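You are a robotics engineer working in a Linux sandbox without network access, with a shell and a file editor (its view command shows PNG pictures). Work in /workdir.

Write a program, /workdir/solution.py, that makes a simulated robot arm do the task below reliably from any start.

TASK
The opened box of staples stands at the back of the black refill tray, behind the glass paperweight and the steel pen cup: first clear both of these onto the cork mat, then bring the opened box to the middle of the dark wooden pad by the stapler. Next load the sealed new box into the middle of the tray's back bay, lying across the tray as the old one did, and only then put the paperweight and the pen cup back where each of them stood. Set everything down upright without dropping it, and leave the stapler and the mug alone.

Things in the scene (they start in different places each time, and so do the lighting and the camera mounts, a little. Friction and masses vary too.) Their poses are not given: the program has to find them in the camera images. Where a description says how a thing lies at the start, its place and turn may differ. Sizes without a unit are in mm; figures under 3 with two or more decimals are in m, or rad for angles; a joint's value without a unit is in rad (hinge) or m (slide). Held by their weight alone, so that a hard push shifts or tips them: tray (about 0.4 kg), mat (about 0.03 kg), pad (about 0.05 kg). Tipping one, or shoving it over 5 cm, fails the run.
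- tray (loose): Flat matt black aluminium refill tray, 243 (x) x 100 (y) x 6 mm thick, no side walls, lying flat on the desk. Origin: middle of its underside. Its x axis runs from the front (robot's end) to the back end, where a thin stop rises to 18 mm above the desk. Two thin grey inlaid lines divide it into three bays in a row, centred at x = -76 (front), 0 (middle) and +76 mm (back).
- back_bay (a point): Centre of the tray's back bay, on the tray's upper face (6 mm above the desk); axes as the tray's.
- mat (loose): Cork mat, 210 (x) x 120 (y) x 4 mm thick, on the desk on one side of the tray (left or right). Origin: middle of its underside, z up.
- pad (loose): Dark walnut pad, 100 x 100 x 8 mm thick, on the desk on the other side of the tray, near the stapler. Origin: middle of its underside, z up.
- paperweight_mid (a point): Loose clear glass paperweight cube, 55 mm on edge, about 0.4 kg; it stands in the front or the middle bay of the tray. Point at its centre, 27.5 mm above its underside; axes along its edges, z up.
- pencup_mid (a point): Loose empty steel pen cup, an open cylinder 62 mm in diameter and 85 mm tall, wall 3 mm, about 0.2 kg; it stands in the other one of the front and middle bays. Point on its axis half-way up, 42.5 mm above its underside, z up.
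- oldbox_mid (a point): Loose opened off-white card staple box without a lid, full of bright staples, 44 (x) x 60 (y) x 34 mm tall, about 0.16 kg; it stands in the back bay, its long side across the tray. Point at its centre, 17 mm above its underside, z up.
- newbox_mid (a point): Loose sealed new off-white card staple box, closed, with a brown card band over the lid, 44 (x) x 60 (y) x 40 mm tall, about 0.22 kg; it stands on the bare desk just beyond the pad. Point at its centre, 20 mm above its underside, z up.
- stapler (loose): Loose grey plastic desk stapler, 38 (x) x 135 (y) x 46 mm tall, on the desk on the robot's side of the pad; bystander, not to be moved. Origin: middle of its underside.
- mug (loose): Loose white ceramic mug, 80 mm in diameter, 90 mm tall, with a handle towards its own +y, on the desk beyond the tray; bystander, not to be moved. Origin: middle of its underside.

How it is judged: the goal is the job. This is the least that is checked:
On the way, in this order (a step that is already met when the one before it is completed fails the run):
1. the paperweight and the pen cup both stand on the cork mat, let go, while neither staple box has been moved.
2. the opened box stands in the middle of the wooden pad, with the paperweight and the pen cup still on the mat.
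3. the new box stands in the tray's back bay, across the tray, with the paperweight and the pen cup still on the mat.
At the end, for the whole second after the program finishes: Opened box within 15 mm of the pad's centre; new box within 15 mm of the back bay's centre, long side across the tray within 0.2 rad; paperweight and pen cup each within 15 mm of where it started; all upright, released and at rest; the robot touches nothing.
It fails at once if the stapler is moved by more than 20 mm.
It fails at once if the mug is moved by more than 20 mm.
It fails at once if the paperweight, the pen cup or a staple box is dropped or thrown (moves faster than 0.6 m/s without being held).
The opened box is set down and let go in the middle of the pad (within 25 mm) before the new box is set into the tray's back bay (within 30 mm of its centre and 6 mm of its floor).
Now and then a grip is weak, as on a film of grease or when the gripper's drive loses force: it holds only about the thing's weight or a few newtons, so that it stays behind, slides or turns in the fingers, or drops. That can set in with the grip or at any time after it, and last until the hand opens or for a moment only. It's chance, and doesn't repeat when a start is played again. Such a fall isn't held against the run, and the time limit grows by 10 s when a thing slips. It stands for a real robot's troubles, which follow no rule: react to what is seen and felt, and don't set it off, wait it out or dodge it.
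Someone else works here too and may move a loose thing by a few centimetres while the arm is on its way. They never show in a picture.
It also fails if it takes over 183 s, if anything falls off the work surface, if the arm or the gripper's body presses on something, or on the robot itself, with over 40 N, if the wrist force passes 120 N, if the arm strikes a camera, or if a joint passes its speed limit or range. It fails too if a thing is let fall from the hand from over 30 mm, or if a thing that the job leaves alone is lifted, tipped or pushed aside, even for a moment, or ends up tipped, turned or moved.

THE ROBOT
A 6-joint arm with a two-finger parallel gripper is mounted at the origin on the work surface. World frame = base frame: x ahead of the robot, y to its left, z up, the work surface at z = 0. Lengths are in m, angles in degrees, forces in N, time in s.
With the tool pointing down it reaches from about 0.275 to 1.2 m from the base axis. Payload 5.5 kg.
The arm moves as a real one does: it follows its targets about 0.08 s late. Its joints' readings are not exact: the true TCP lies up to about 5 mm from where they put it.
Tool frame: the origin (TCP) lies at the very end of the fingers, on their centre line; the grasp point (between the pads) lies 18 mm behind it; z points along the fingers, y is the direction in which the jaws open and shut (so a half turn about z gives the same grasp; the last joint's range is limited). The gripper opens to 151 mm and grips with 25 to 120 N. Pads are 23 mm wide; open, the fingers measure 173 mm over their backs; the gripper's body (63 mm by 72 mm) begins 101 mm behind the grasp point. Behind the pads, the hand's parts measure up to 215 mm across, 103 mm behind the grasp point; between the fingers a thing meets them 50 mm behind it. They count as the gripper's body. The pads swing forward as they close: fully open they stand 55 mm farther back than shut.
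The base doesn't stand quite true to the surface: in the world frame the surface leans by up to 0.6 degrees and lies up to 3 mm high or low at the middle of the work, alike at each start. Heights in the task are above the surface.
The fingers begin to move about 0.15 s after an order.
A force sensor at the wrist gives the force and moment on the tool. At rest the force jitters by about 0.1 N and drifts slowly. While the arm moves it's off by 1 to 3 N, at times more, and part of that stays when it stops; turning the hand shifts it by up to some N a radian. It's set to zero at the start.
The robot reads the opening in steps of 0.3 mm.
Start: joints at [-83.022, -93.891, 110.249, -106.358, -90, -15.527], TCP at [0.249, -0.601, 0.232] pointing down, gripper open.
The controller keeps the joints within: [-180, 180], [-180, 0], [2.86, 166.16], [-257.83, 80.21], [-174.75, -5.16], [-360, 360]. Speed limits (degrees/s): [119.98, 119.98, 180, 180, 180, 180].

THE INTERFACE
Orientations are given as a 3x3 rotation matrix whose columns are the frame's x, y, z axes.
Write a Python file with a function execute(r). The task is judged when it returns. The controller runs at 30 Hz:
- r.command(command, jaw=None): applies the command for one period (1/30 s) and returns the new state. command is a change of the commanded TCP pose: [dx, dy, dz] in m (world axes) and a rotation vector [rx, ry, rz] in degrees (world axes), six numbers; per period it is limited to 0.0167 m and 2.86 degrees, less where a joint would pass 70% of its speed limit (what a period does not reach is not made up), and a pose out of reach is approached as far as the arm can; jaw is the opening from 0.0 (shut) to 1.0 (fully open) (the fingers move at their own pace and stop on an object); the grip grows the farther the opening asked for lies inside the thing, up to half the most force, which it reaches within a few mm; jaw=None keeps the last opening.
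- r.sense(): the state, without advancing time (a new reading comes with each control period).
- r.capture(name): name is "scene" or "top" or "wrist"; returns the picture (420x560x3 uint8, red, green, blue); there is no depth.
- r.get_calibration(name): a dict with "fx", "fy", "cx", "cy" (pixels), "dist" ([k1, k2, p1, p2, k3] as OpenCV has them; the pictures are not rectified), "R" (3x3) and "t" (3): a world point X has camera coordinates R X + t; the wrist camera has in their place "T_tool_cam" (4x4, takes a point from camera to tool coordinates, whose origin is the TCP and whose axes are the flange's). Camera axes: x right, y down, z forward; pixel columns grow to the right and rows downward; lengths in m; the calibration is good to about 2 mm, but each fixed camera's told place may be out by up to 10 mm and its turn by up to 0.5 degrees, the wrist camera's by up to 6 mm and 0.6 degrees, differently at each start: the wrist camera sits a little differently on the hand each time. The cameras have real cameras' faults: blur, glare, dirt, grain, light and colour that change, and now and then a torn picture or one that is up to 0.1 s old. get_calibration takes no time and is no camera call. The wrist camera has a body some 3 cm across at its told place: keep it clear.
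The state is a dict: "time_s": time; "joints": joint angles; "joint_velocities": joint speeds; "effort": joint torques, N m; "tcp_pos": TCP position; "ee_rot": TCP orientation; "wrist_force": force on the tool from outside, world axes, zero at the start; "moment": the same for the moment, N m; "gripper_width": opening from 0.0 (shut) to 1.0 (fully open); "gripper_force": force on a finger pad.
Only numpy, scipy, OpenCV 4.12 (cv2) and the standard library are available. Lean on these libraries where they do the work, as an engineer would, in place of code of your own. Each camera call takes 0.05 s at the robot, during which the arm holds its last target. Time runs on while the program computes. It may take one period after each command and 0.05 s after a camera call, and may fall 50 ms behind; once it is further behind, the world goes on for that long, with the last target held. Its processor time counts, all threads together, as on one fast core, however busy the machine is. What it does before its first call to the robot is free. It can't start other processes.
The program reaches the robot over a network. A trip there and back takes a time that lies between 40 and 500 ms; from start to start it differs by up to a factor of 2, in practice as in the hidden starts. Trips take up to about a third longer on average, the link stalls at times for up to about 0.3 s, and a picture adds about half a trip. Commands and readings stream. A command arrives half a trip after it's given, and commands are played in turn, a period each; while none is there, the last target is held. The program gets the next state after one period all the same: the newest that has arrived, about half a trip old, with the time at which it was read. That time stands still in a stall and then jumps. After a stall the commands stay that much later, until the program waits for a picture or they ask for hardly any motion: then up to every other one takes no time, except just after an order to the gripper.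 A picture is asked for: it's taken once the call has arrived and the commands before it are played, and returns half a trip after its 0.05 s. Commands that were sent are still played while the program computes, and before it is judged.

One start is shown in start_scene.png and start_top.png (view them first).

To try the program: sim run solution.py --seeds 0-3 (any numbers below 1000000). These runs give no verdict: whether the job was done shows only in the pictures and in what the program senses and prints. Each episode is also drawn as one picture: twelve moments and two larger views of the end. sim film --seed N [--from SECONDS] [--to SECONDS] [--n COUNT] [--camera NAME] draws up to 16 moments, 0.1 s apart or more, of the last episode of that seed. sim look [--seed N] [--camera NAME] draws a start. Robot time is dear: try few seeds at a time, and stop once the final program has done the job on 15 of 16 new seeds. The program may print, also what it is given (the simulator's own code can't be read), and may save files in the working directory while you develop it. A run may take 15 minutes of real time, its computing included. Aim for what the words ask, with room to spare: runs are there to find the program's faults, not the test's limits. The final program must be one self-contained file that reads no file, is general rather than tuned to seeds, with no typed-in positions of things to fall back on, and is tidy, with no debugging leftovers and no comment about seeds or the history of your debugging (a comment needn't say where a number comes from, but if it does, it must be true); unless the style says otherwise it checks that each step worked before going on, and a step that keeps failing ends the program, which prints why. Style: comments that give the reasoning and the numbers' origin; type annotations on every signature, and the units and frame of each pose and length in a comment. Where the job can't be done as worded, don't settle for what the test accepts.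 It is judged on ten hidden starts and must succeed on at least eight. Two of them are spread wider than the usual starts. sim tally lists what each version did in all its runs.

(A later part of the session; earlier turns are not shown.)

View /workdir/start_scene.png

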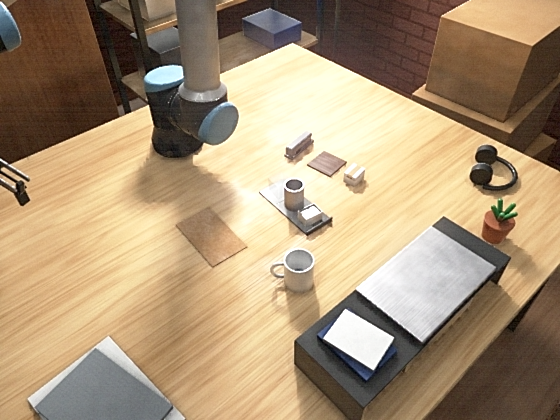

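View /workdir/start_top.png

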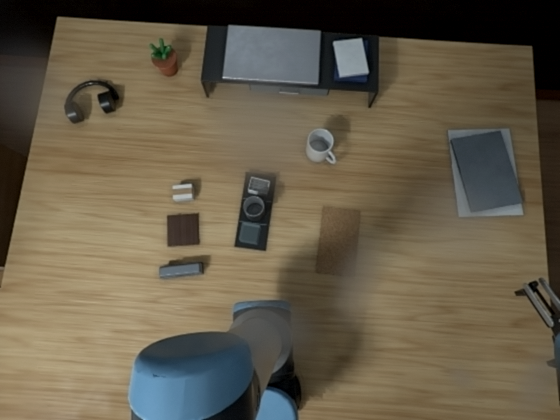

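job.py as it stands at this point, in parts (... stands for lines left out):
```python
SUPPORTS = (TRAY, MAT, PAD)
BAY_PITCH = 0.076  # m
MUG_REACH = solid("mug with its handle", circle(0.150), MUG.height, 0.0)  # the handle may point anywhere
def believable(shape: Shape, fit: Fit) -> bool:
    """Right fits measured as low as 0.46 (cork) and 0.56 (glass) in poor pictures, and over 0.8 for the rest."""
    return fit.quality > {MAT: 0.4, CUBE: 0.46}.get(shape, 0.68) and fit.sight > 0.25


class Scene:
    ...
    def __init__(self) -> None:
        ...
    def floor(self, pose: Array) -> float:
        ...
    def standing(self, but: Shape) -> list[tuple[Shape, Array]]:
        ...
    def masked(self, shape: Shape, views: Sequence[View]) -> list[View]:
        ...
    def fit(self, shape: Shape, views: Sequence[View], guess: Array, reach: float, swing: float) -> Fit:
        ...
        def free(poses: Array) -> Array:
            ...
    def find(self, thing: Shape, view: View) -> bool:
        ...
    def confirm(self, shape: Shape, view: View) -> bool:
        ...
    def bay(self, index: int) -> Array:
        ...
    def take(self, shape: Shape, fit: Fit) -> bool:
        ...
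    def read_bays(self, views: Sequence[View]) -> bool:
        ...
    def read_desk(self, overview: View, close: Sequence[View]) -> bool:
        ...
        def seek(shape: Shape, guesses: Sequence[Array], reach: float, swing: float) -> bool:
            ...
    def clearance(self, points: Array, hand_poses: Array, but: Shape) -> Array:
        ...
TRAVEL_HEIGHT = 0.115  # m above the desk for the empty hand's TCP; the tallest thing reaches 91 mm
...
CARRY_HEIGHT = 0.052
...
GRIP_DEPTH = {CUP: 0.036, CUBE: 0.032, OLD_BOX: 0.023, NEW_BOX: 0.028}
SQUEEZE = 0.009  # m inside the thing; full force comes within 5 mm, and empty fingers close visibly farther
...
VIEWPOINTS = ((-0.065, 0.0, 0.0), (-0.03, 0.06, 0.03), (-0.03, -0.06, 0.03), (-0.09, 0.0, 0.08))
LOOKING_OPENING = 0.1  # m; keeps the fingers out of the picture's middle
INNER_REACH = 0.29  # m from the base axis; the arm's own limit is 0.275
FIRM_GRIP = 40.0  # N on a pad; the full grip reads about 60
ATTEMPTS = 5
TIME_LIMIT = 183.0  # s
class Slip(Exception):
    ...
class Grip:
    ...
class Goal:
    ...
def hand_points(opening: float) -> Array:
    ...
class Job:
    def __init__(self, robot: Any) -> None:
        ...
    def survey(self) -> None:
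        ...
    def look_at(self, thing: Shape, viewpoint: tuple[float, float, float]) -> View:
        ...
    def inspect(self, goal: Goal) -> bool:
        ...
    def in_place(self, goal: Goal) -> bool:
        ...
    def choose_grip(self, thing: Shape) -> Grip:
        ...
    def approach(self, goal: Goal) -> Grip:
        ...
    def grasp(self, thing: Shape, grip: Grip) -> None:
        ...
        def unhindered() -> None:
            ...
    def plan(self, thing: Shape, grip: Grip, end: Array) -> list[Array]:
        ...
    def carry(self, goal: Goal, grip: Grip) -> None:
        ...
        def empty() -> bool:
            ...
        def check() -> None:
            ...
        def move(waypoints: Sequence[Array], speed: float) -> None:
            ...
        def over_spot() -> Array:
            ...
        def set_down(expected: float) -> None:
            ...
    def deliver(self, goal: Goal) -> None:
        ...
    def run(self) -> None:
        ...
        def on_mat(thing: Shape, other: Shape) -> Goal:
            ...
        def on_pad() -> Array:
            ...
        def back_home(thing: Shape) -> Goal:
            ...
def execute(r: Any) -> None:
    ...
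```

```bash
cd /workdir; sed -i 's/get(shape, 0.68)/get(shape, 0.72)/' job.py; cat vis.py act.py job.py > solution.py; cat -n solution.py | sed -n 1,420p
```

```bash
cd /workdir; cat -n solution.py | sed -n '420,$p'
```

```text
     1	from __future__ import annotations
     2	
     3	import copy
     4	from dataclasses import dataclass, replace
     5	from typing import Any, Callable, Sequence
     6	
     7	import cv2
     8	import numpy as np
     9	from scipy import ndimage
    10	
    11	Array = np.ndarray
    12	State = dict[str, Any]
    13	
    14	# A pose is [x, y, z, yaw]: the middle of a thing's underside (or the TCP) in m and its turn
    15	# about the vertical in rad, in the world frame unless a comment says otherwise.
    16	
    17	# ---------------------------------------------------------------- the hand (tool frame, m)
    18	MAX_OPENING = 0.151
    19	PAD_WIDTH = 0.023
    20	FINGER_THICKNESS = 0.011  # (173 - 151) / 2 mm
    21	LINK = 0.0793             # radius of the arc that takes the pads 55 mm back over 75.5 mm sideways
    22	
    23	
    24	def pad_retreat(opening: float) -> float:
    25	    """How far (m) the fingertips stand behind the TCP at an opening (m)."""
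    26	    return LINK - float(np.sqrt(LINK ** 2 - (min(opening, MAX_OPENING) / 2) ** 2))
    27	
    28	
    29	# ---------------------------------------------------------------- shapes
    30	def turn(yaw: float) -> Array:
    31	    """2x2 rotation by yaw (rad)."""
    32	    return np.array([[np.cos(yaw), -np.sin(yaw)], [np.sin(yaw), np.cos(yaw)]])
    33	
    34	
    35	def wrap(angle: float, period: float) -> float:
    36	    """The angle (rad) nearest to zero among those a whole number of periods apart."""
    37	    return (angle + period / 2) % period - period / 2
    38	
    39	
    40	def rectangle(x: float, y: float) -> Array:
    41	    """Anticlockwise corners of a centred rectangle with sides x and y (m)."""
    42	    return np.array([[1, -1], [1, 1], [-1, 1], [-1, -1]]) * [x / 2, y / 2]
    43	
    44	
    45	def circle(diameter: float) -> Array:
    46	    """Anticlockwise corners of a 16-gon that stands in for a centred circle (m)."""
    47	    a = np.linspace(0, 2 * np.pi, 16, endpoint=False)
    48	    return np.c_[np.cos(a), np.sin(a)] * diameter / 2 * 1.01
    49	
    50	
    51	UP = np.array([0.0, 0.0, 1.0])
    52	
    53	
    54	def prism_edges(outline: Array, z0: float, z1: float, crease: float = 0.0, hidden: float = 0.0) -> Array:
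    55	    """Edges of an upright prism from height z0 to z1 (m, the thing's own frame).
    56	
    57	    A row is [start(3), end(3), normal of the face to its left(3), to its right(3), crease, hidden].
    58	    An edge on the silhouette always counts fully; one between two seen faces has the weight
    59	    `crease`, one on the far side (seen through glass) the weight `hidden`.
    60	    """
    61	    rows = []
    62	    sides = np.roll(outline, -1, axis=0) - outline
    63	    normals = np.c_[sides[:, 1], -sides[:, 0], np.zeros(len(sides))] / np.hypot(*sides.T)[:, None]
    64	    sharp = len(outline) == 4  # the upright edges of a round thing show only on its silhouette
    65	    for i, (p, n) in enumerate(zip(outline, normals)):
    66	        q = p + sides[i]
    67	        rows.append([*p, z1, *q, z1, *UP, *n, crease, hidden])
    68	        rows.append([*p, z0, *q, z0, *n, *-UP, crease, hidden])
    69	        if z1 - z0 > 0.015:
    70	            rows.append([*p, z0, *p, z1, *normals[i - 1], *n, crease * sharp, hidden * sharp])
    71	    return np.array(rows)
    72	
    73	
    74	def markings(lines: Sequence[tuple[Array, Array]], z: float, weight: float) -> Array:
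    75	    """Lines (pairs of xy points, m) on an upper face at height z (m), as rows like prism_edges'."""
    76	    return np.array([[*p, z, *q, z, *UP, *UP, weight, 0.0] for p, q in lines])
    77	
    78	
    79	def loop(outline: Array) -> list[tuple[Array, Array]]:
    80	    return list(zip(outline, np.roll(outline, -1, axis=0)))
    81	
    82	
    83	def split(edges: Array, longest: float = 0.062) -> Array:
    84	    """Cut edges into pieces of at most `longest` m, so that a covered part spoils only itself."""
    85	    rows = []
    86	    for e in edges:
    87	        ends = np.linspace(e[0:3], e[3:6], int(np.linalg.norm(e[3:6] - e[0:3]) / longest) + 2)
    88	        rows += [[*a, *b, *e[6:]] for a, b in zip(ends, ends[1:])]
    89	    return np.array(rows, np.float32)
    90	
    91	
    92	@dataclass(eq=False)
    93	class Shape:
    94	    name: str
    95	    outline: Array                # footprint in its own frame, m
    96	    height: float                 # m
    97	    period: float                 # turn (rad) after which it looks the same; 0 if round
    98	    edges: Array
    99	    tint: Array | None = None     # RGB direction in which it differs from what is behind it
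   100	    cork: bool = False            # `corkiness` helps to tell it from the desk
   101	
   102	    def footprint(self, pose: Array) -> Array:
   103	        """World xy corners (m) at a pose."""
   104	        return self.outline @ turn(pose[3]).T + pose[:2]
   105	
   106	    def distance(self, pose: Array, points: Array) -> Array:
   107	        """Signed distance (m) of world points (..., 2 or more; m) from the footprint at a pose, seen from above."""
   108	        local = (points[..., :2] - pose[:2]) @ turn(pose[3])
   109	        half = self.outline.max(axis=0)
   110	        if not self.period:
   111	            return np.linalg.norm(local, axis=-1) - half[0]
   112	        d = abs(local) - half
   113	        return np.linalg.norm(np.maximum(d, 0), axis=-1) + np.minimum(d.max(axis=-1), 0)
   114	
   115	    def corners(self, pose: Array) -> Array:
   116	        """World xyz corners (m) at a pose."""
   117	        xy = self.footprint(pose)
   118	        return np.vstack([np.c_[xy, np.full(len(xy), pose[2] + z)] for z in (0.0, self.height)])
   119	
   120	
   121	def solid(name: str, outline: Array, height: float, period: float, tint: Array | None = None,
   122	          crease: float = 0.0, hidden: float = 0.0, extra: Array | None = None) -> Shape:
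   123	    edges = prism_edges(outline, 0.0, height, crease, hidden)
   124	    return Shape(name, outline, height, period, split(edges if extra is None else np.vstack([edges, extra])), tint)
   125	
   126	
   127	def tray_shape() -> Shape:
   128	    """The plate, whose back end is hidden by the 18 mm stop."""
   129	    outline = rectangle(0.243, 0.100)
   130	    plate, stop = prism_edges(outline, 0.0, 0.006), prism_edges(outline, 0.0, 0.018)
   131	    edges = np.vstack([plate[np.minimum(plate[:, 0], plate[:, 3]) < 0], stop[:2]])
   132	    return Shape("tray", outline, 0.006, 2 * np.pi, split(edges), DARK)
   133	
   134	
   135	DARK = np.array([-1.0, -1.0, -1.0])
   136	BLUISH = np.array([-0.5, 0.0, 1.0])
   137	TRAY = tray_shape()
   138	MAT = replace(solid("mat", rectangle(0.210, 0.120), 0.004, np.pi), cork=True)
   139	PAD = solid("pad", rectangle(0.100, 0.100), 0.008, np.pi / 2, DARK)
   140	CUBE = solid("paperweight", rectangle(0.055, 0.055), 0.055, np.pi / 2, BLUISH, 0.3, 0.3)
   141	CUP = solid("pen cup", circle(0.062), 0.085, 0.0, None, 1.0, extra=markings(loop(circle(0.056)), 0.085, 0.5))
   142	OLD_BOX = solid("opened box", rectangle(0.044, 0.060), 0.034, np.pi, None, 0.7,
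   143	                extra=markings(loop(rectangle(0.038, 0.054)), 0.034, 0.7))
   144	NEW_BOX = solid("new box", rectangle(0.044, 0.060), 0.040, np.pi, None, 0.7,
   145	                extra=markings(loop(rectangle(0.020, 0.060))[::2], 0.040, 1.0))
   146	STAPLER = solid("stapler", rectangle(0.038, 0.135), 0.040, np.pi, DARK)
   147	MUG = solid("mug", circle(0.080), 0.090, 0.0, None, 1.0)
   148	
   149	
   150	# ---------------------------------------------------------------- pictures
   151	def ordinary_variation(layer: Array) -> Array:
   152	    """Cholesky factor of the covariance of a layer's steps over 3 pixels, real edges (the largest 15 %) left out."""
   153	    layer = np.atleast_3d(layer)
   154	    channels = layer.shape[2]
   155	    steps = np.vstack([(layer[3::5, ::5] - layer[:-3:5, ::5]).reshape(-1, channels),
   156	                       (layer[::5, 3::5] - layer[::5, :-3:5]).reshape(-1, channels)])
   157	    size = np.linalg.norm(steps, axis=1)
   158	    steps = steps[size <= np.percentile(size, 85)]
   159	    return np.linalg.cholesky(steps.T @ steps / len(steps) + np.eye(channels) * 0.004 ** 2)
   160	
   161	
   162	def corkiness(colour: Array) -> Array:
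   163	    """How much each pixel of a log-RGB picture is like cork rather than wood, in noise units.
   164	
   165	    Cork is more orange, and speckled in all directions where wood is streaked in one. Either cue
   166	    fails in some light, so they are added.
   167	    """
   168	    orange = colour[..., 0] - colour[..., 2]
   169	    speckle = np.log(cv2.cornerMinEigenVal(cv2.GaussianBlur(colour.mean(axis=2), (0, 0), 0.7), 5) + 3e-7)
   170	    speckle = cv2.erode(speckle, np.ones((7, 7)))  # takes back what the window added around the mat
   171	    cues = [cv2.GaussianBlur(cue, (0, 0), COARSE) for cue in (orange, speckle)]
   172	    return 0.6 * sum(cue / np.float32(ordinary_variation(cue)[0, 0]) for cue in cues)
   173	
   174	
   175	class View:
   176	    """A rectified picture with its camera, prepared for measuring contrast across lines."""
   177	
   178	    def __init__(self, picture: Array, lens: State, world_to_camera: Array) -> None:
   179	        self.picture = picture
   180	        self.k = np.array([[lens["fx"], 0, lens["cx"]], [0, lens["fy"], lens["cy"]], [0, 0, 1]])
   181	        self.world_to_camera = world_to_camera
   182	        # The logarithm makes contrast independent of the light; the offset tames the grain in the dark.
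   183	        colour = np.log(cv2.undistort(picture, self.k, np.asarray(lens["dist"], float)).astype(np.float32) + 25)
   184	        # Colours are measured in units of the picture's ordinary variation (wood grain, sensor
   185	        # noise), so that the glass's faint change of hue outweighs a streak in the wood.
   186	        self.unwhiten = ordinary_variation(cv2.GaussianBlur(colour, (0, 0), 1.0))
   187	        whitened = cv2.transform(colour, np.linalg.inv(self.unwhiten))
   188	        self.layers = {blur: cv2.GaussianBlur(whitened, (0, 0), blur) for blur in (FINE, COARSE)}
   189	        self.cork = corkiness(colour)
   190	        # Where the picture can show an edge: not at its border, nor inside a patch burnt out by glare.
   191	        self.clear = np.zeros(picture.shape[:2], np.uint8)
   192	        self.clear[4:-4, 4:-4] = cv2.erode(picture.min(axis=2), np.ones((5, 5)))[4:-4, 4:-4] < 240
   193	
   194	    @property
   195	    def matrix(self) -> Array:
   196	        return self.k @ self.world_to_camera[:3]
   197	
   198	    @property
   199	    def eye(self) -> Array:
   200	        """The camera's place, world m."""
   201	        return np.linalg.inv(self.world_to_camera)[:3, 3]
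   202	
   203	    def project(self, points: Array) -> Array:
   204	        """Pixels of world points (m)."""
   205	        p = np.c_[points, np.ones(len(points))] @ self.matrix.T
   206	        return p[:, :2] / p[:, 2:]
   207	
   208	    def corrected(self, error: Array) -> View:
   209	        """This view, for a camera that has shown things `error` (world m) from where they are."""
   210	        view = copy.copy(self)
   211	        view.world_to_camera = self.world_to_camera @ matrix4(np.eye(3), error)
   212	        return view
   213	
   214	    def without(self, bodies: Sequence[Array], outlines: Sequence[Array] = ()) -> View:
   215	        """This view, blind to convex bodies and to the outlines of others (each as world corners, m)."""
   216	        view = copy.copy(self)
   217	        view.clear = self.clear.copy()
   218	        for i, corners in enumerate([*bodies, *outlines]):
   219	            if (corners @ self.world_to_camera[2, :3] + self.world_to_camera[2, 3]).min() < 0.02:
   220	                continue  # not in front of the camera
   221	            hull = cv2.convexHull(np.round(self.project(corners)).astype(np.int32))
   222	            cv2.polylines(view.clear, [hull], True, 0, 5)
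   223	            if i < len(bodies):
   224	                cv2.fillConvexPoly(view.clear, hull, 0)
   225	        return view
   226	
   227	    def contrast(self, shape: Shape, poses: Array, blur: float) -> tuple[Array, Array, Array]:
   228	        """For each pose and edge: contrast across it (in noise units), its weight, whether it is in sight."""
   229	        c, s, o = np.cos(poses[:, 3]), np.sin(poses[:, 3]), np.zeros(len(poses))
   230	        place = np.array([[c, -s, o, poses[:, 0]], [s, c, o, poses[:, 1]],
   231	                          [o, o, o + 1, poses[:, 2]], [o, o, o, o + 1]]).transpose(2, 0, 1)
   232	        eye = np.einsum("pji,pj->pi", place[:, :3, :3], self.eye - poses[:, :3])
   233	        e = shape.edges
   234	        left, right = (eye @ n.T > (n * e[:, 0:3]).sum(1) for n in (e[:, 6:9], e[:, 9:12]))
   235	        weight = np.where(left != right, np.float32(1), np.where(left, e[:, 12], e[:, 13]))
   236	        used = weight.any(0)
   237	        e, weight, inward = e[used], weight[:, used], (left.astype(np.int8) - right)[:, used]
   238	
   239	        m = (self.matrix @ place).astype(np.float32).transpose(1, 0, 2)
   240	        a, b = (m[..., :3] @ p.T + m[..., 3:] for p in (e[:, 0:3], e[:, 3:6]))
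   241	        a, b = a[:2] / a[2], b[:2] / b[2]
   242	        along = b - a
   243	        length = np.hypot(*along) + 1e-3
   244	        leftward = np.array([along[1], -along[0]]) / length
   245	        count = 4 if blur == COARSE else 10
   246	
   247	        def mean_step(layer: Array, span: float, usable: Array) -> tuple[Array, Array]:
   248	            """The layer `span` pixels to an edge's left less that to its right; averaging cancels texture."""
   249	            total, seen = np.zeros(length.shape + layer.shape[2:], np.float32), np.zeros(length.shape, np.uint8)
   250	            for i in range(count):
   251	                p = a + along * ((i + 1) / (count + 1))
   252	                clear = cv2.remap(usable, *p, cv2.INTER_NEAREST)
   253	                sides = (cv2.remap(layer, *(p + leftward * d), cv2.INTER_LINEAR) for d in (span, -span))
   254	                cv2.add(total, cv2.subtract(*sides), total, mask=clear)
   255	                seen += clear
   256	            return (total.T / np.maximum(seen, count // 2).T).T, seen / np.float32(count)
   257	
   258	        step, seen = mean_step(self.layers[blur], 1.3 * blur, self.clear)
   259	        size = np.sqrt(np.einsum("pec,pec->pe", step, step))
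   260	        if shape.tint is not None:
   261	            size *= inward * (step @ (shape.tint @ self.unwhiten).astype(np.float32)) >= 0
   262	        if shape.cork:
   263	            # Corkiness tells the mat from the wood but has a soft border; the plain edge pins that down.
   264	            step, _ = mean_step(self.cork, 5.0, cv2.erode(self.clear, np.ones((9, 9))))
   265	            size = (size + np.maximum(inward * step, 0)) / 2
   266	        return size, weight * length, seen
   267	
   268	
   269	FINE, COARSE = 0.8, 1.6  # blur in pixels for measuring and for searching
   270	EDGE_CONTRAST = 3.0      # noise units at which an edge counts as half there
   271	UNSEEN = 0.35            # worth of an edge that is out of sight: between texture and a real edge
   272	
   273	
   274	def presence(size: Array) -> Array:
   275	    """Saturating worth of a contrast, so that many faint edges beat a few strong wrong ones."""
   276	    return size ** 2 / (size ** 2 + EDGE_CONTRAST ** 2)
   277	
   278	
   279	def sharpness(size: Array) -> Array:
   280	    """A worth that still peaks on the middle of a strong edge."""
   281	    return np.log1p(size / EDGE_CONTRAST)
   282	
   283	
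   284	def merit(size: Array) -> Array:
   285	    """Mostly presence, with enough sharpness to prefer a real edge to a shadow's."""
   286	    return 0.8 * presence(size) + 0.2 * sharpness(size)
   287	
   288	
   289	def score(shape: Shape, views: Sequence[View], poses: Array, blur: float,
   290	          worth: Callable[[Array], Array]) -> Array:
   291	    total = np.zeros(len(poses))
   292	    for view in views:
   293	        for i in range(0, len(poses), 4000):
   294	            size, weight, seen = view.contrast(shape, poses[i:i + 4000], blur)
   295	            total[i:i + 4000] += ((seen * worth(size) + (1 - seen) * UNSEEN) * weight).sum(1) / weight.sum(1)
   296	    return total / len(views)
   297	
   298	
   299	@dataclass
   300	class Fit:
   301	    pose: Array
   302	    quality: float  # share of the edges in sight that the pictures show
   303	    sight: float    # share of the edges that are in sight
   304	
   305	    @property
   306	    def value(self) -> float:
   307	        """Quality with the edges out of sight counted in, for comparing poses."""
   308	        return self.quality * self.sight + UNSEEN * (1 - self.sight)
   309	
   310	
   311	def assess(shape: Shape, views: Sequence[View], pose: Array) -> Fit:
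   312	    size, weight, seen = (np.hstack(part) for part in zip(*(v.contrast(shape, pose[None], FINE) for v in views)))
   313	    in_sight = float((weight * seen).sum())
   314	    return Fit(pose, float((presence(size) * weight * seen).sum()) / max(in_sight, 1e-6), in_sight / float(weight.sum()))
   315	
   316	
   317	def climb(shape: Shape, views: Sequence[View], poses: Array, steps: Array, rounds: int, blur: float,
   318	          worth: Callable[[Array], Array]) -> tuple[Array, Array]:
   319	    """Pattern search from several poses at once; steps per coordinate (m, rad), 0 keeps it fixed."""
   320	    pattern = np.stack(np.meshgrid(*([0, -s, s] if s else [0] for s in steps)), -1).reshape(-1, 4)
   321	    for i in range(rounds):
   322	        trials = poses[:, None] + pattern * 0.7 ** i
   323	        values = score(shape, views, trials.reshape(-1, 4), blur, worth).reshape(len(poses), -1)
   324	        poses = trials[np.arange(len(poses)), values.argmax(1)]
   325	    return poses, values.max(1)
   326	
   327	
   328	def locate(shape: Shape, views: Sequence[View], guess: Array, reach: tuple[float, float], swing: float,
   329	           rise: float = 0.0, allowed: Callable[[Array], Array] | None = None) -> Fit:
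   330	    """Best pose within `reach` (m, along the guess's x and y), `swing` (rad) and `rise` (m) of a guess."""
   331	    # Grid steps of 2.5 pixels of the sharpest view, which the coarse blur bridges.
   332	    step = 2.5 * min(np.linalg.norm(v.eye - guess[:3]) / v.k[0, 0] for v in views)
   333	    yaw_step = 1.3 * step / np.hypot(*shape.outline[0]) if shape.period else 0.0
   334	    axes = [np.arange(-np.ceil(r / s), np.ceil(r / s) + 1) * s if r and s else np.zeros(1)
   335	            for r, s in zip((*reach, rise, min(swing, shape.period / 2)), (step, step, 2 * step, yaw_step))]
   336	    grid = np.stack(np.meshgrid(*axes, indexing="ij"), -1)
   337	    poses = grid.reshape(-1, 4)
   338	    poses[:, :2] = poses[:, :2] @ turn(guess[3]).T
   339	    poses += guess
   340	    ok = np.ones(len(poses), bool) if allowed is None else allowed(poses)
   341	    values = np.zeros(len(poses))
   342	    values[ok] = score(shape, views, poses[ok], COARSE, merit)
   343	    peaks = np.flatnonzero(ok & (values == ndimage.maximum_filter(values.reshape(grid.shape[:-1]), 3).ravel()))
   344	    best = np.vstack([poses[peaks[np.argsort(-values[peaks])[:12]]], guess])
   345	    steps = np.array([step, step, 2 * step * bool(rise), yaw_step]) / 2
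   346	    best, values = climb(shape, views, best, steps, 4, FINE, merit)
   347	    # Things mostly stay where they were, which settles near ties.
   348	    values += 0.02 * (np.linalg.norm(best[:, :2] - guess[:2], axis=1) < 0.005)
   349	    best, _ = climb(shape, views, best[[values.argmax()]], steps * 0.8, 7, FINE, sharpness)
   350	    return assess(shape, views, best[0])
   351	
   352	
   353	def matrix4(rotation: Array, translation: Array) -> Array:
   354	    return np.vstack([np.c_[rotation, translation], [0, 0, 0, 1]])
   355	
   356	
   357	def hand_bodies(opening: float) -> list[Array]:
   358	    """Convex bodies (tool frame, m) that cover the hand in the wrist picture at an opening (m)."""
   359	    y, z = opening / 2, -pad_retreat(opening)
   360	    finger = [[x, y + t, z - d] for x in (-0.012, 0.012) for t in (0, FINGER_THICKNESS) for d in (0, 0.05)]
   361	    links = [[0.012, y - 0.002, z - 0.045], [0.014, y + 0.015, z - 0.04], [0.026, y + 0.032, z - 0.066],
   362	             [0.026, y + 0.012, z - 0.064], [-0.02, y + 0.032, z - 0.066], [0.0, 0.006, -0.12], [0.0, 0.04, -0.14]]
   363	    body = [[x, s * 0.04, d] for x in (-0.03, 0.02) for s in (-1, 1) for d in (-0.125, -0.18)]
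   364	    return [np.array(part) * [1, side, 1] for part in (finger, links) for side in (1, -1)] + [np.array(body)]
   365	
   366	
   367	def calibrate_wrist(pictures: Sequence[Array], lens: State, opening: float) -> tuple[Array, float]:
   368	    """Camera-to-tool transform, shifted so that the fingertips appear where they are."""
   369	    tip = -pad_retreat(opening)
   370	    thick = 0.0105
   371	    edges = np.vstack([prism_edges(rectangle(PAD_WIDTH, thick) + [0, side * (opening + thick) / 2], tip - 0.016, tip)
   372	                       for side in (-1, 1)])
   373	    edges = edges[np.maximum(edges[:, 2], edges[:, 5]) > tip - 1e-6]
   374	    fingers = Shape("fingers", rectangle(PAD_WIDTH, opening), 0.0, 0.0, split(edges), DARK)
   375	    told = np.array(lens["T_tool_cam"], float)
   376	    views = [View(p, lens, np.linalg.inv(told)) for p in pictures]
   377	    fit = locate(fingers, views, np.zeros(4), (0.01, 0.01), 0.0, 0.008)
   378	    told[:3, 3] -= fit.pose[:3]
   379	    return told, fit.quality
   380	
   381	
   382	# ---------------------------------------------------------------- the arm
   383	RATE = 30.0          # control periods a second
   384	TURN_SPEED = 0.9     # rad/s, about half of what the controller allows
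   385	TRAVEL_SPEED = 0.28  # m/s
   386	CARRY_SPEED = 0.14   # m/s, slow enough for a thing that slips out to land on its base
   387	LIFT_SPEED = 0.08    # m/s
   388	CONTACT_FORCE = 7.0  # N, more than the heaviest thing's 4 N plus the sensor's error in slow motion
   389	
   390	
   391	def at_height(pose: Array, z: float) -> Array:
   392	    """The same pose at height z (m)."""
   393	    return np.array([pose[0], pose[1], z, pose[3]])
   394	
   395	
   396	def shifted(pose: Array, x: float, y: float, z: float = 0.0) -> Array:
   397	    """A pose moved along its own axes (m)."""
   398	    return pose + [*turn(pose[3]) @ [x, y], z, 0.0]
   399	
   400	
   401	class Failure(Exception):
   402	    """A step cannot be done; the message says why."""
   403	
   404	
   405	class Arm:
   406	    """Moves the downward-pointing hand. At yaw 0 the jaws open along world y and the camera is on the +x side."""
   407	
   408	    def __init__(self, robot: Any) -> None:
   409	        self.robot = robot
   410	        self.state: State = robot.sense()
   411	        self.goal = self.pose  # the commanded pose, which the arm's readings follow some 0.25 s late
   412	
   413	    @property
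   414	    def pose(self) -> Array:
   415	        x_axis = np.asarray(self.state["ee_rot"])[:, 0]
   416	        return np.r_[self.state["tcp_pos"], np.arctan2(x_axis[1], x_axis[0])]
   417	
   418	    @property
   419	    def opening(self) -> float:
   420	        """m"""
```

```text
   420	        """m"""
   421	        return self.state["gripper_width"] * MAX_OPENING
   422	
   423	    @property
   424	    def push(self) -> float:
   425	        """Upward force on the hand, N."""
   426	        return float(self.state["wrist_force"][2])
   427	
   428	    def step(self, goal: Array, opening: float | None = None) -> None:
   429	        """One control period towards a nearby pose, optionally ordering an opening (m)."""
   430	        d = goal - self.goal
   431	        self.goal = goal.copy()
   432	        self.state = self.robot.command([*d[:3], 0.0, 0.0, np.degrees(d[3])],
   433	                                        None if opening is None else opening / MAX_OPENING)
   434	
   435	    def wait(self, until: Callable[[], bool], timeout: float) -> bool:
   436	        for _ in range(int(timeout * RATE)):
   437	            if until():
   438	                return True
   439	            self.step(self.goal)
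   440	        return False
   441	
   442	    def move(self, waypoints: Sequence[Array], speed: float, opening: float | None = None,
   443	             watch: Callable[[], None] = lambda: None, rest: bool = True) -> None:
   444	        """Glide through poses at a speed (m/s) and, with `rest`, wait for the arm; `watch` may stop it by raising."""
   445	        path = np.array([self.goal, *waypoints])
   446	        legs = np.diff(path, axis=0)
   447	        periods = RATE * np.maximum(np.linalg.norm(legs[:, :3], axis=1) / speed, abs(legs[:, 3]) / TURN_SPEED)
   448	        clock = np.r_[0, np.cumsum(periods + 1e-6)]
   449	        # Constant speed smoothed over 0.4 s: gentle starts and stops, corners cut by a few mm.
   450	        window = np.hanning(15)[1:-1]
   451	        ticks = np.arange(1 - len(window), clock[-1] + len(window))
   452	        track = np.transpose([np.convolve(np.interp(ticks, clock, column), window / window.sum(), "valid")
   453	                              for column in path.T])
   454	        for goal in track:
   455	            self.step(goal, opening)
   456	            opening = None
   457	            watch()
   458	        if rest:
   459	            self.settle()
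   460	            watch()
   461	
   462	    def settle(self) -> None:
   463	        """Wait until the readings show the arm at its goal and at rest."""
   464	        def there() -> bool:
   465	            error = self.pose - self.goal
   466	            return np.linalg.norm(error[:3]) < 0.0003 and abs(wrap(error[3], 2 * np.pi)) < 0.003
   467	        if not self.wait(there, 1.5):
   468	            # The controller left out part of a command, so the goal must follow the arm.
   469	            self.goal = self.pose
   470	
   471	    def set_opening(self, opening: float) -> None:
   472	        self.step(self.goal, opening)
   473	        if not self.wait(lambda: abs(self.opening - opening) < 0.002, 2.5):
   474	            raise Failure("the fingers do not reach the opening asked for")
   475	
   476	    def feel_down(self, lowest: float, lead: float, watch: Callable[[], None]) -> bool:
   477	        """Creep down to TCP height `lowest` (m); True if stopped by a contact.
   478	
   479	        The goal is never more than `lead` (m) below the last reading, however late that is. A contact
   480	        builds up about 25 N a mm (measured), so the lead bounds the force.
   481	        """
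   482	        before = self.push
   483	        for _ in range(int(15 * RATE)):
   484	            if self.push - before > CONTACT_FORCE:
   485	                return True
   486	            if self.goal[2] <= lowest and self.pose[2] < lowest + 0.001:
   487	                break
   488	            height = max(self.goal[2] - lead / 5, self.pose[2] - lead, lowest)
   489	            self.step(at_height(self.goal, min(height, self.goal[2])))
   490	            watch()
   491	        return False
   492	
   493	
   494	class Eyes:
   495	    """Takes pictures and turns them into views."""
   496	
   497	    def __init__(self, arm: Arm) -> None:
   498	        self.arm = arm
   499	        self.lens = arm.robot.get_calibration("wrist")
   500	        self.camera_to_tool = np.array(self.lens["T_tool_cam"], float)
   501	
   502	    def capture(self, name: str) -> Array:
   503	        picture = self.arm.robot.capture(name)
   504	        self.arm.state = self.arm.robot.sense()
   505	        return picture
   506	
   507	    def fixed(self, name: str) -> View:
   508	        lens = self.arm.robot.get_calibration(name)
   509	        return View(self.capture(name), lens, matrix4(np.array(lens["R"]), np.array(lens["t"])))
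   510	
   511	    def calibrate(self) -> None:
   512	        for _ in range(3):
   513	            pictures = [self.capture("wrist") for _ in range(2)]
   514	            self.camera_to_tool, quality = calibrate_wrist(pictures, self.lens, self.arm.opening)
   515	            if quality > 0.75:
   516	                return
   517	        raise Failure("the wrist camera does not show the fingertips")
   518	
   519	    def wrist(self) -> View:
   520	        picture = self.capture("wrist")
   521	        tool = matrix4(np.array(self.arm.state["ee_rot"]), np.array(self.arm.state["tcp_pos"]))
   522	        view = View(picture, self.lens, np.linalg.inv(tool @ self.camera_to_tool))
   523	        return view.without([body @ tool[:3, :3].T + tool[:3, 3] for body in hand_bodies(self.arm.opening)])
   524	
   525	
   526	# ---------------------------------------------------------------- what is where
   527	SUPPORTS = (TRAY, MAT, PAD)
   528	BAY_PITCH = 0.076  # m
   529	MUG_REACH = solid("mug with its handle", circle(0.150), MUG.height, 0.0)  # the handle may point anywhere
   530	
   531	
   532	def believable(shape: Shape, fit: Fit) -> bool:
   533	    """Right fits measured as low as 0.46 (cork) and 0.56 (glass) in poor pictures, and over 0.8 for the rest."""
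   534	    return fit.quality > {MAT: 0.4, CUBE: 0.46}.get(shape, 0.72) and fit.sight > 0.25
   535	
   536	
   537	class Scene:
   538	    """The last known pose of every thing."""
   539	
   540	    def __init__(self) -> None:
   541	        self.poses: dict[Shape, Array] = {}
   542	        self.desk = 0.0  # the desk's height at the tray, m
   543	
   544	    def floor(self, pose: Array) -> float:
   545	        """Height (m) of what a thing at this place stands on."""
   546	        return self.desk + max((s.height for s in SUPPORTS if s.distance(self.poses[s], pose) < 0), default=0.0)
   547	
   548	    def standing(self, but: Shape) -> list[tuple[Shape, Array]]:
   549	        """The other things that rise above the flat ones, with their poses."""
   550	        return [(s, p) for s, p in self.poses.items() if s is not but and s not in SUPPORTS]
   551	
   552	    def masked(self, shape: Shape, views: Sequence[View]) -> list[View]:
   553	        """The views, blind to the edges that other known things account for."""
   554	        bodies = [s.corners(p) for s, p in self.standing(but=shape)]
   555	        lines = []
   556	        if shape in (CUBE, MAT):  # their faint edges would lose against the flat things' outlines and the inlaid lines
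   557	            lines = [s.corners(p) for s, p in self.poses.items() if s in SUPPORTS and s is not shape]
   558	            lines += [np.array([shifted(self.bay(0), x * BAY_PITCH, y)[:3] for y in (-0.05, 0.05)]) for x in (-0.5, 0.5)]
   559	        return [view.without(bodies, lines) for view in views]
   560	
   561	    def fit(self, shape: Shape, views: Sequence[View], guess: Array, reach: float, swing: float) -> Fit:
   562	        """Locate a thing within `reach` (m) and `swing` (rad) of a guess, but not inside another one."""
   563	        rivals = [(s, p) for s, p in self.poses.items() if s is not shape and (s in SUPPORTS) == (shape in SUPPORTS)]
   564	
   565	        def free(poses: Array) -> Array:
   566	            gaps = [s.distance(p, poses) for s, p in rivals] + [np.ones(len(poses))]
   567	            return np.min(gaps, axis=0) > 0.8 * shape.outline.max(axis=0).min()
   568	
   569	        return locate(shape, self.masked(shape, views), guess, (reach, reach), swing, allowed=free)
   570	
   571	    def find(self, thing: Shape, view: View) -> bool:
   572	        """Search for a thing that may have been moved, turned or dropped; False if the picture does not show it."""
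   573	        fit = self.fit(thing, [view], self.poses[thing], 0.07, np.pi)
   574	        if abs(self.floor(fit.pose) - fit.pose[2]) > 0.002:
   575	            fit = self.fit(thing, [view], at_height(fit.pose, self.floor(fit.pose)), 0.005, 0.1)
   576	        return self.take(thing, fit)
   577	
   578	    def confirm(self, shape: Shape, view: View) -> bool:
   579	        """Check a well-known pose; a picture that is partial or slanted may only overrule it clearly."""
   580	        pose = self.poses[shape]
   581	        near, far = self.fit(shape, [view], pose, 0.002, 0.02), self.fit(shape, [view], pose, 0.06, 0.3)
   582	        if far.value > near.value and far.quality > near.quality + 0.08:
   583	            return self.take(shape, far)  # someone has moved it
   584	        # Away from the camera its small errors of turn add several mm.
   585	        if np.linalg.norm((view.eye - pose[:3])[:2]) < 0.13 and near.sight > 0.45:
   586	            return self.take(shape, near)
   587	        return believable(shape, near)
   588	
   589	    def bay(self, index: int) -> Array:
   590	        """Pose on the tray's upper face in the middle of the front (-1), middle (0) or back (1) bay."""
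   591	        return shifted(self.poses[TRAY], index * BAY_PITCH, 0.0, TRAY.height)
   592	
   593	    def take(self, shape: Shape, fit: Fit) -> bool:
   594	        """Note a fit's pose if it can be believed."""
   595	        if believable(shape, fit):
   596	            self.poses[shape] = fit.pose
   597	        return believable(shape, fit)
   598	
   599	    def read_bays(self, views: Sequence[View]) -> bool:
   600	        """Find the three things on the tray; the cup shows best, so it tells which bay the paperweight has."""
   601	        front, middle, back = (self.bay(i) for i in (-1, 0, 1))
   602	        cups = [self.fit(CUP, views, bay, 0.025, 0.0) for bay in (front, middle)]
   603	        cup_in_front = cups[0].quality > cups[1].quality
   604	        return (self.take(CUP, cups[0] if cup_in_front else cups[1])
   605	                and self.take(OLD_BOX, self.fit(OLD_BOX, views, back, 0.025, 0.8))
   606	                and self.take(CUBE, self.fit(CUBE, views, middle if cup_in_front else front, 0.025, 0.8)))
   607	
   608	    def read_desk(self, overview: View, close: Sequence[View]) -> bool:
   609	        """Find the rest, each in a wide window where the task puts it: beside the tray, or before or beyond the pad."""
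   610	        def seek(shape: Shape, guesses: Sequence[Array], reach: float, swing: float) -> bool:
   611	            # The overview is quickest and sees everything, but the cork's speckle needs the close views.
   612	            sources = (close, [overview]) if shape.cork else ([overview], close)
   613	            return any(self.take(shape, max((self.fit(shape, views, guess, reach, swing) for guess in guesses),
   614	                                            key=lambda fit: fit.value)) for views in sources)
   615	
   616	        tray = self.poses[TRAY] * [1, 1, 1, 0]
   617	        self.take(MUG, self.fit(MUG, [overview], shifted(tray, 0.3, 0.0), 0.28, 0.0))
   618	        if not seek(PAD, [shifted(tray, -0.04, y) for y in (-0.27, 0.27)], 0.15, np.pi):
   619	            return False
   620	        pad = self.poses[PAD] * [1, 1, 1, 0]
   621	        seek(STAPLER, [shifted(pad, -0.14, 0.0)], 0.08, 0.7)
   622	        return (seek(NEW_BOX, [shifted(pad, 0.14, 0.0)], 0.08, np.pi)
   623	                and seek(MAT, [shifted(tray, -0.04, 0.27 * np.sign(tray[1] - pad[1]))], 0.14, 0.6))
   624	
   625	    def clearance(self, points: Array, hand_poses: Array, but: Shape) -> Array:
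   626	        """For each TCP pose, the sideways gap (m) between points that move with the hand and the standing things.
   627	
   628	        The points are in m from the TCP, in a frame with z up that turns with the hand.
   629	        """
   630	        c, s = np.cos(hand_poses[..., 3:]), np.sin(hand_poses[..., 3:])
   631	        x, y, z = points.T
   632	        world = np.stack([c * x - s * y, s * x + c * y, z + 0 * c], -1) + hand_poses[..., None, :3]
   633	        gap = np.ones(world.shape[:-1])
   634	        for shape, pose in self.standing(but):
   635	            shape = MUG_REACH if shape is MUG else shape
   636	            gap = np.where(world[..., 2] < pose[2] + shape.height + 0.008,
   637	                           np.minimum(gap, shape.distance(pose, world)), gap)
   638	        return gap.min(axis=-1)
   639	
   640	
   641	# ---------------------------------------------------------------- the job
   642	TRAVEL_HEIGHT = 0.115  # m above the desk for the empty hand's TCP; the tallest thing reaches 91 mm
   643	# A carried thing's underside is this far (m) above the desk: low, so that it lands upright if it
   644	# slips out, yet high enough to fall clear of the fingers instead of being dragged into the mat or pad.
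   645	CARRY_HEIGHT = 0.052
   646	# How far (m) the fingertips reach down a thing's sides; the pads' middle stays above its centre
   647	# of mass, so that it hangs straight in a weak grip.
   648	GRIP_DEPTH = {CUP: 0.036, CUBE: 0.032, OLD_BOX: 0.023, NEW_BOX: 0.028}
   649	SQUEEZE = 0.009  # m inside the thing; full force comes within 5 mm, and empty fingers close visibly farther
   650	# TCP offsets (m, hand frame) to look from. The first puts the camera nearly straight above the thing,
   651	# the others move glare and dirt off it.
   652	VIEWPOINTS = ((-0.065, 0.0, 0.0), (-0.03, 0.06, 0.03), (-0.03, -0.06, 0.03), (-0.09, 0.0, 0.08))
   653	LOOKING_OPENING = 0.1  # m; keeps the fingers out of the picture's middle
   654	INNER_REACH = 0.29  # m from the base axis; the arm's own limit is 0.275
   655	FIRM_GRIP = 40.0  # N on a pad; the full grip reads about 60
   656	ATTEMPTS = 5
   657	TIME_LIMIT = 183.0  # s
   658	
   659	
   660	class Slip(Exception):
   661	    """The grip failed; the thing is not in the hand."""
   662	
   663	
   664	@dataclass
   665	class Grip:
   666	    yaw: float      # the hand's, world rad
   667	    twist: float    # the hand's yaw in the thing's frame, rad
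   668	    width: float    # the thing's size between the pads, m
   669	    opening: float  # the opening to come and go with, m
   670	    height: float   # TCP above the thing's underside, m
   671	
   672	
   673	@dataclass
   674	class Goal:
   675	    thing: Shape
   676	    support: Shape
   677	    spot: Callable[[], Array]  # the pose it is to have, from the support's last known pose
   678	    tolerance: float           # m
   679	
   680	
   681	def hand_points(opening: float) -> Array:
   682	    """Points on the fingers and links at an opening (m), in the frame that Scene.clearance takes."""
   683	    middles = [((body[:, None] + body) / 2)[np.triu_indices(len(body))] for body in hand_bodies(opening)[:4]]
   684	    points = np.vstack(middles) * [1, -1, -1]
   685	    return points[points[:, 2] < 0.09]
   686	
   687	
   688	class Job:
   689	    def __init__(self, robot: Any) -> None:
   690	        self.arm = Arm(robot)
   691	        self.eyes = Eyes(self.arm)
   692	        self.scene = Scene()
   693	        self.homes: dict[Shape, Array] = {}  # where each thing stood when it was first gripped
   694	
   695	    # -- looking
   696	    def survey(self) -> None:
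   697	        """Find the tray with a fixed camera, then everything with the wrist camera's help."""
   698	        for name in ("top", "scene", "top"):
   699	            overview = self.eyes.fixed(name)
   700	            # The window is the arm's field of work in front of its base.
   701	            rough = locate(TRAY, [overview], np.array([0.58, 0.0, 0.0, 0.0]), (0.26, 0.32), 0.9)
   702	            if rough.quality > 0.8:
   703	                break
   704	        else:
   705	            raise Failure("neither fixed camera shows the tray")
   706	        self.eyes.calibrate()
   707	
   708	        scene, views = self.scene, []
   709	        for y, z in ((-0.08, 0.17), (0.08, 0.17), (0.0, 0.26), (0.0, 0.15)):
   710	            self.arm.move([shifted(rough.pose, -0.07, y, z)], TRAVEL_SPEED, LOOKING_OPENING)
   711	            views.append(self.eyes.wrist())
   712	            if len(views) < 2:
   713	                continue  # it takes two places to measure the desk's height
   714	            tray = locate(TRAY, views, rough.pose, (0.05, 0.05), 0.15, rise=0.01)
   715	            scene.poses, scene.desk = {TRAY: tray.pose}, tray.pose[2]
   716	            # The fixed camera's error is nearly the same for all things, so the tray's corrects them all.
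   717	            corrected = overview.corrected((rough.pose - tray.pose)[:3])
   718	            # The desk's 3 mm and the arm's 5 mm of error bound the height.
   719	            plausible = believable(TRAY, tray) and abs(scene.desk) < 0.008
   720	            if plausible and scene.read_bays(views) and scene.read_desk(corrected, views):
   721	                return
   722	        raise Failure("not all things were found, only: " + ", ".join(shape.name for shape in scene.poses))
   723	
   724	    def look_at(self, thing: Shape, viewpoint: tuple[float, float, float]) -> View:
   725	        """Rise to travelling height, go to a viewpoint over a thing and take a picture."""
   726	        arm, height = self.arm, self.scene.desk + TRAVEL_HEIGHT
   727	        pose = at_height(self.scene.poses[thing], height)
   728	        pose[3] = self.scene.poses[TRAY][3] if thing is CUP else np.clip(wrap(pose[3], thing.period), -0.5, 0.5)
   729	        pose = shifted(pose, *viewpoint)
   730	        pose[0] = max(pose[0], INNER_REACH)  # so the straight way between viewpoints is within reach too
   731	        if arm.goal[2] < height - 0.002:
   732	            arm.move([at_height(arm.goal, height)], 2 * LIFT_SPEED, rest=False)
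   733	        arm.move([pose], TRAVEL_SPEED, LOOKING_OPENING)
   734	        return self.eyes.wrist()
   735	
   736	    def inspect(self, goal: Goal) -> bool:
   737	        """Look at a thing and its support, and tell whether it stands where it should."""
   738	        for viewpoint in VIEWPOINTS:
   739	            view = self.look_at(goal.thing, viewpoint)
   740	            if self.scene.find(goal.thing, view):
   741	                self.scene.confirm(goal.support, view)
   742	                break
   743	        else:
   744	            raise Failure(f"the {goal.thing.name} is not to be seen standing upright")
   745	        return self.in_place(goal)
   746	
   747	    def in_place(self, goal: Goal) -> bool:
   748	        error = self.scene.poses[goal.thing] - goal.spot()
   749	        distance = float(np.linalg.norm(error[:2]))
   750	        angle = abs(wrap(error[3], goal.thing.period)) if goal.thing.period else 0.0
   751	        print(f"{self.arm.state['time_s']:5.1f} s: {goal.thing.name} is {distance * 1000:.1f} mm and "
   752	              f"{np.degrees(angle):.1f} deg from its place on the {goal.support.name}")
   753	        # Only the new box is asked to lie a certain way, to 0.2 rad; half of that leaves room.
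   754	        return distance < goal.tolerance and (goal.thing is not NEW_BOX or angle < 0.1)
   755	
   756	    # -- picking up
   757	    def choose_grip(self, thing: Shape) -> Grip:
   758	        """Jaws across the tray (along a box's long side) and well open, unless a neighbour is in the way."""
   759	        pose = self.scene.poses[thing]
   760	        facing = wrap(pose[3], thing.period) if thing.period else self.scene.poses[TRAY][3]
   761	        options = []
   762	        for twist in np.radians([0, 90] if thing.period else [0, 30, -30, 60, -60, 90]):
   763	            width = float(np.ptp((thing.outline @ turn(twist))[:, 1]))
   764	            height = thing.height - GRIP_DEPTH[thing] - pad_retreat(width)
   765	            for play in (0.036, 0.014):
   766	                yaw = wrap(facing + twist, np.pi)
   767	                grip = Grip(yaw, yaw - facing, width, width + play, height)
   768	                gap = self.scene.clearance(hand_points(grip.opening), np.r_[pose[:2], pose[2] + height, yaw], thing)
   769	                options.append((min(float(gap), 0.008), grip))
   770	        gap, grip = max(options, key=lambda option: option[0])
   771	        if gap < 0:
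   772	            raise Failure(f"there is no room for the fingers beside the {thing.name}")
   773	        return grip
   774	
   775	    def approach(self, goal: Goal) -> Grip:
   776	        """Bring the open fingers just above a thing; two looks from different places must agree on it."""
   777	        thing, scene = goal.thing, self.scene
   778	        for viewpoint in VIEWPOINTS:
   779	            view = self.look_at(thing, viewpoint)
   780	            if not scene.find(thing, view):
   781	                continue
   782	            scene.confirm(goal.support, view)
   783	            first, grip = scene.poses[thing], self.choose_grip(thing)
   784	            above = np.r_[first[:2], first[2] + thing.height + 0.015 - pad_retreat(grip.opening), grip.yaw]
   785	            self.arm.move([at_height(above, self.arm.goal[2]), above], 2 * LIFT_SPEED, grip.opening)
   786	            if scene.confirm(thing, self.eyes.wrist()) and np.linalg.norm((scene.poses[thing] - first)[:2]) < 0.005:
   787	                if thing.period:
   788	                    grip.yaw += wrap(scene.poses[thing][3] - first[3], thing.period)
   789	                return grip
   790	        raise Failure(f"no two pictures agree on where the {thing.name} is")
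   791	
   792	    def grasp(self, thing: Shape, grip: Grip) -> None:
   793	        arm, pose = self.arm, self.scene.poses[thing]
   794	        self.homes.setdefault(thing, pose)
   795	        before = arm.push
   796	
   797	        def unhindered() -> None:
   798	            if arm.push - before > 12:
   799	                arm.step(at_height(arm.goal, arm.pose[2] + 0.003))
   800	                raise Slip("the fingers met something on the way down")
   801	
   802	        arm.move([np.r_[pose[:2], pose[2] + grip.height, grip.yaw]], 0.05, watch=unhindered)
   803	        arm.step(arm.goal, grip.width - SQUEEZE)
   804	        firm = arm.wait(lambda: arm.state["gripper_force"] > FIRM_GRIP, 1.5)
   805	        if not firm or abs(arm.opening - grip.width) > 0.005:
   806	            arm.set_opening(grip.opening)
   807	            raise Slip("the grip did not feel right")
   808	
   809	    # -- carrying and setting down
   810	    def plan(self, thing: Shape, grip: Grip, end: Array) -> list[Array]:
   811	        """TCP waypoints to `end` that go round the standing things, so that a dropped thing cannot land on one."""
   812	        start = self.arm.goal
   813	        rim = np.vstack([np.linspace(p, q, 6 if thing.period else 1, endpoint=False) for p, q in loop(thing.outline)])
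   814	        rim = rim @ turn(grip.twist)
   815	        # The thing is counted as reaching down to the desk, which is where it would fall.
   816	        points = np.vstack([np.c_[rim, np.full(len(rim), -1.0)], hand_points(grip.width)[::5]])
   817	        angles = np.arange(12) * np.pi / 6 + self.scene.poses[TRAY][3]
   818	        length = min(0.08, np.linalg.norm((end - start)[:2]))
   819	        detours = np.vstack([np.zeros(4), np.c_[np.cos(angles), np.sin(angles), np.zeros((12, 2))] * length])
   820	        routes = np.array([[start, start + a, end + b, end] for a in detours for b in detours])
   821	        samples = np.linspace(routes[:, :-1], routes[:, 1:], 10, axis=2)
   822	        gaps = self.scene.clearance(points, samples, thing)
   823	        lengths = np.linalg.norm(np.diff(routes[..., :2], axis=1), axis=2)
   824	        crowding = (np.maximum(1 - gaps / 0.035, 0) ** 2).mean(axis=2)
   825	        passable = ((gaps > 0.003) & (np.linalg.norm(samples[..., :2], axis=-1) > INNER_REACH)).all(axis=(1, 2))
   826	        best = np.argmin(np.where(passable, (lengths * (1 + 25 * crowding)).sum(axis=1), np.inf))
   827	        if passable[best]:
   828	            return list(routes[best, 1:])
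   829	        over = self.scene.desk + TRAVEL_HEIGHT + grip.height  # hemmed in: go over the top
   830	        return [at_height(start, over), at_height(end, over), end]
   831	
   832	    def carry(self, goal: Goal, grip: Grip) -> None:
   833	        """Lift the gripped thing, bring it over its place and lower it until it stands."""
   834	        arm, scene, thing = self.arm, self.scene, goal.thing
   835	
   836	        def empty() -> bool:
   837	            # Only closed fingers prove it: a hand opened on a weak but lasting grip would drop the thing.
   838	            return arm.opening < grip.width - 0.7 * SQUEEZE and arm.state["gripper_force"] < 3
   839	
   840	        def check() -> None:
   841	            """Keep the thing's pose with the hand, up to the moment it is lost."""
   842	            scene.poses[thing] = arm.pose - [0, 0, grip.height, grip.twist]
   843	            if empty():
   844	                raise Slip("it slipped out of the fingers")
   845	
   846	        def move(waypoints: Sequence[Array], speed: float) -> None:
   847	            arm.move(waypoints, speed, watch=check)
   848	
   849	        def over_spot() -> Array:
   850	            spot = goal.spot()
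   851	            yaw = spot[3] + (wrap(grip.twist, thing.period) if thing.period else 0.0)
   852	            yaw = arm.goal[3] + wrap(yaw - arm.goal[3], np.pi)
   853	            return np.r_[spot[:2], scene.desk + CARRY_HEIGHT + grip.height, yaw]
   854	
   855	        def set_down(expected: float) -> None:
   856	            # It may have slid down in the fingers, so the whole way down is felt, and the last of it slowly.
   857	            # If it gives way in the fingers instead, it surely stands by 6 mm below the expected TCP height.
   858	            if arm.feel_down(expected + 0.005, 0.003, check):
   859	                arm.step(at_height(arm.goal, arm.pose[2] + 0.002))
   860	                arm.settle()
   861	            arm.feel_down(expected - 0.006, 0.0012, check)
   862	            arm.set_opening(grip.opening)
   863	
   864	        source_height = arm.goal[2]
   865	        move([at_height(arm.goal, over_spot()[2])], LIFT_SPEED)
   866	        if arm.state["gripper_force"] < FIRM_GRIP / 2:
   867	            set_down(source_height)
   868	            raise Slip("the grip went weak, so it was put back")
   869	        for _ in range(3):
   870	            move(self.plan(thing, grip, over_spot()), CARRY_SPEED)
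   871	            scene.confirm(goal.support, self.eyes.wrist())
   872	            check()
   873	            if np.linalg.norm((over_spot() - arm.goal)[:2]) < goal.tolerance / 2:
   874	                break
   875	        set_down(goal.spot()[2] + grip.height)
   876	
   877	    def deliver(self, goal: Goal) -> None:
   878	        """Bring a thing to its place, and try again until a picture shows it there."""
   879	        for attempt in range(ATTEMPTS):
   880	            grip = self.approach(goal)
   881	            if attempt and self.in_place(goal):
   882	                return  # the last picture was at fault
   883	            try:
   884	                self.grasp(goal.thing, grip)
   885	                self.carry(goal, grip)
   886	            except Slip as slip:
   887	                print(f"{self.arm.state['time_s']:5.1f} s: {goal.thing.name}: {slip}")
   888	            pose = self.scene.poses[goal.thing]
   889	            self.scene.poses[goal.thing] = at_height(pose, self.scene.floor(pose))
   890	            if self.inspect(goal):
   891	                return
   892	        raise Failure(f"the {goal.thing.name} is still not in its place after {ATTEMPTS} attempts")
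   893	
   894	    # -- the order of work
   895	    def run(self) -> None:
   896	        self.survey()
   897	        poses = self.scene.poses
   898	
   899	        def on_mat(thing: Shape, other: Shape) -> Goal:
   900	            # Each takes the half of the mat on its own side; 50 mm from the middle leaves over 20 mm all round.
   901	            along = 0.05 * np.sign((poses[thing] - poses[other])[:2] @ turn(poses[MAT][3])[:, 0])
   902	            return Goal(thing, MAT, lambda: shifted(poses[MAT], along, 0.0, MAT.height), 0.016)
   903	
   904	        def on_pad() -> Array:
   905	            return np.r_[poses[PAD][:2], poses[PAD][2] + PAD.height, wrap(poses[PAD][3], PAD.period)]
   906	
   907	        def back_home(thing: Shape) -> Goal:
   908	            return Goal(thing, TRAY, lambda: self.homes[thing], 0.007)
   909	
   910	        # The tall cup leaves first and returns last, so the hand never has to work beside it on the tray.
   911	        clearing = [on_mat(CUP, CUBE), on_mat(CUBE, CUP)]
   912	        lasting = [Goal(OLD_BOX, PAD, on_pad, 0.007), Goal(NEW_BOX, TRAY, lambda: self.scene.bay(1), 0.007),
   913	                   back_home(CUBE), back_home(CUP)]
   914	        for goal in clearing + lasting:
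   915	            self.deliver(goal)
   916	        # A last round over what was set down earlier, while there is time to mend something.
   917	        for goal in lasting[-2::-1]:
   918	            if self.arm.state["time_s"] < TIME_LIMIT - 35 and not self.inspect(goal):
   919	                self.deliver(goal)
   920	
   921	
   922	def execute(r: Any) -> None:
   923	    cv2.setNumThreads(1)
   924	    job = Job(r)
   925	    try:
   926	        job.run()
   927	        print("done")
   928	    except Failure as failure:
   929	        print(f"stopped: {failure}")
```

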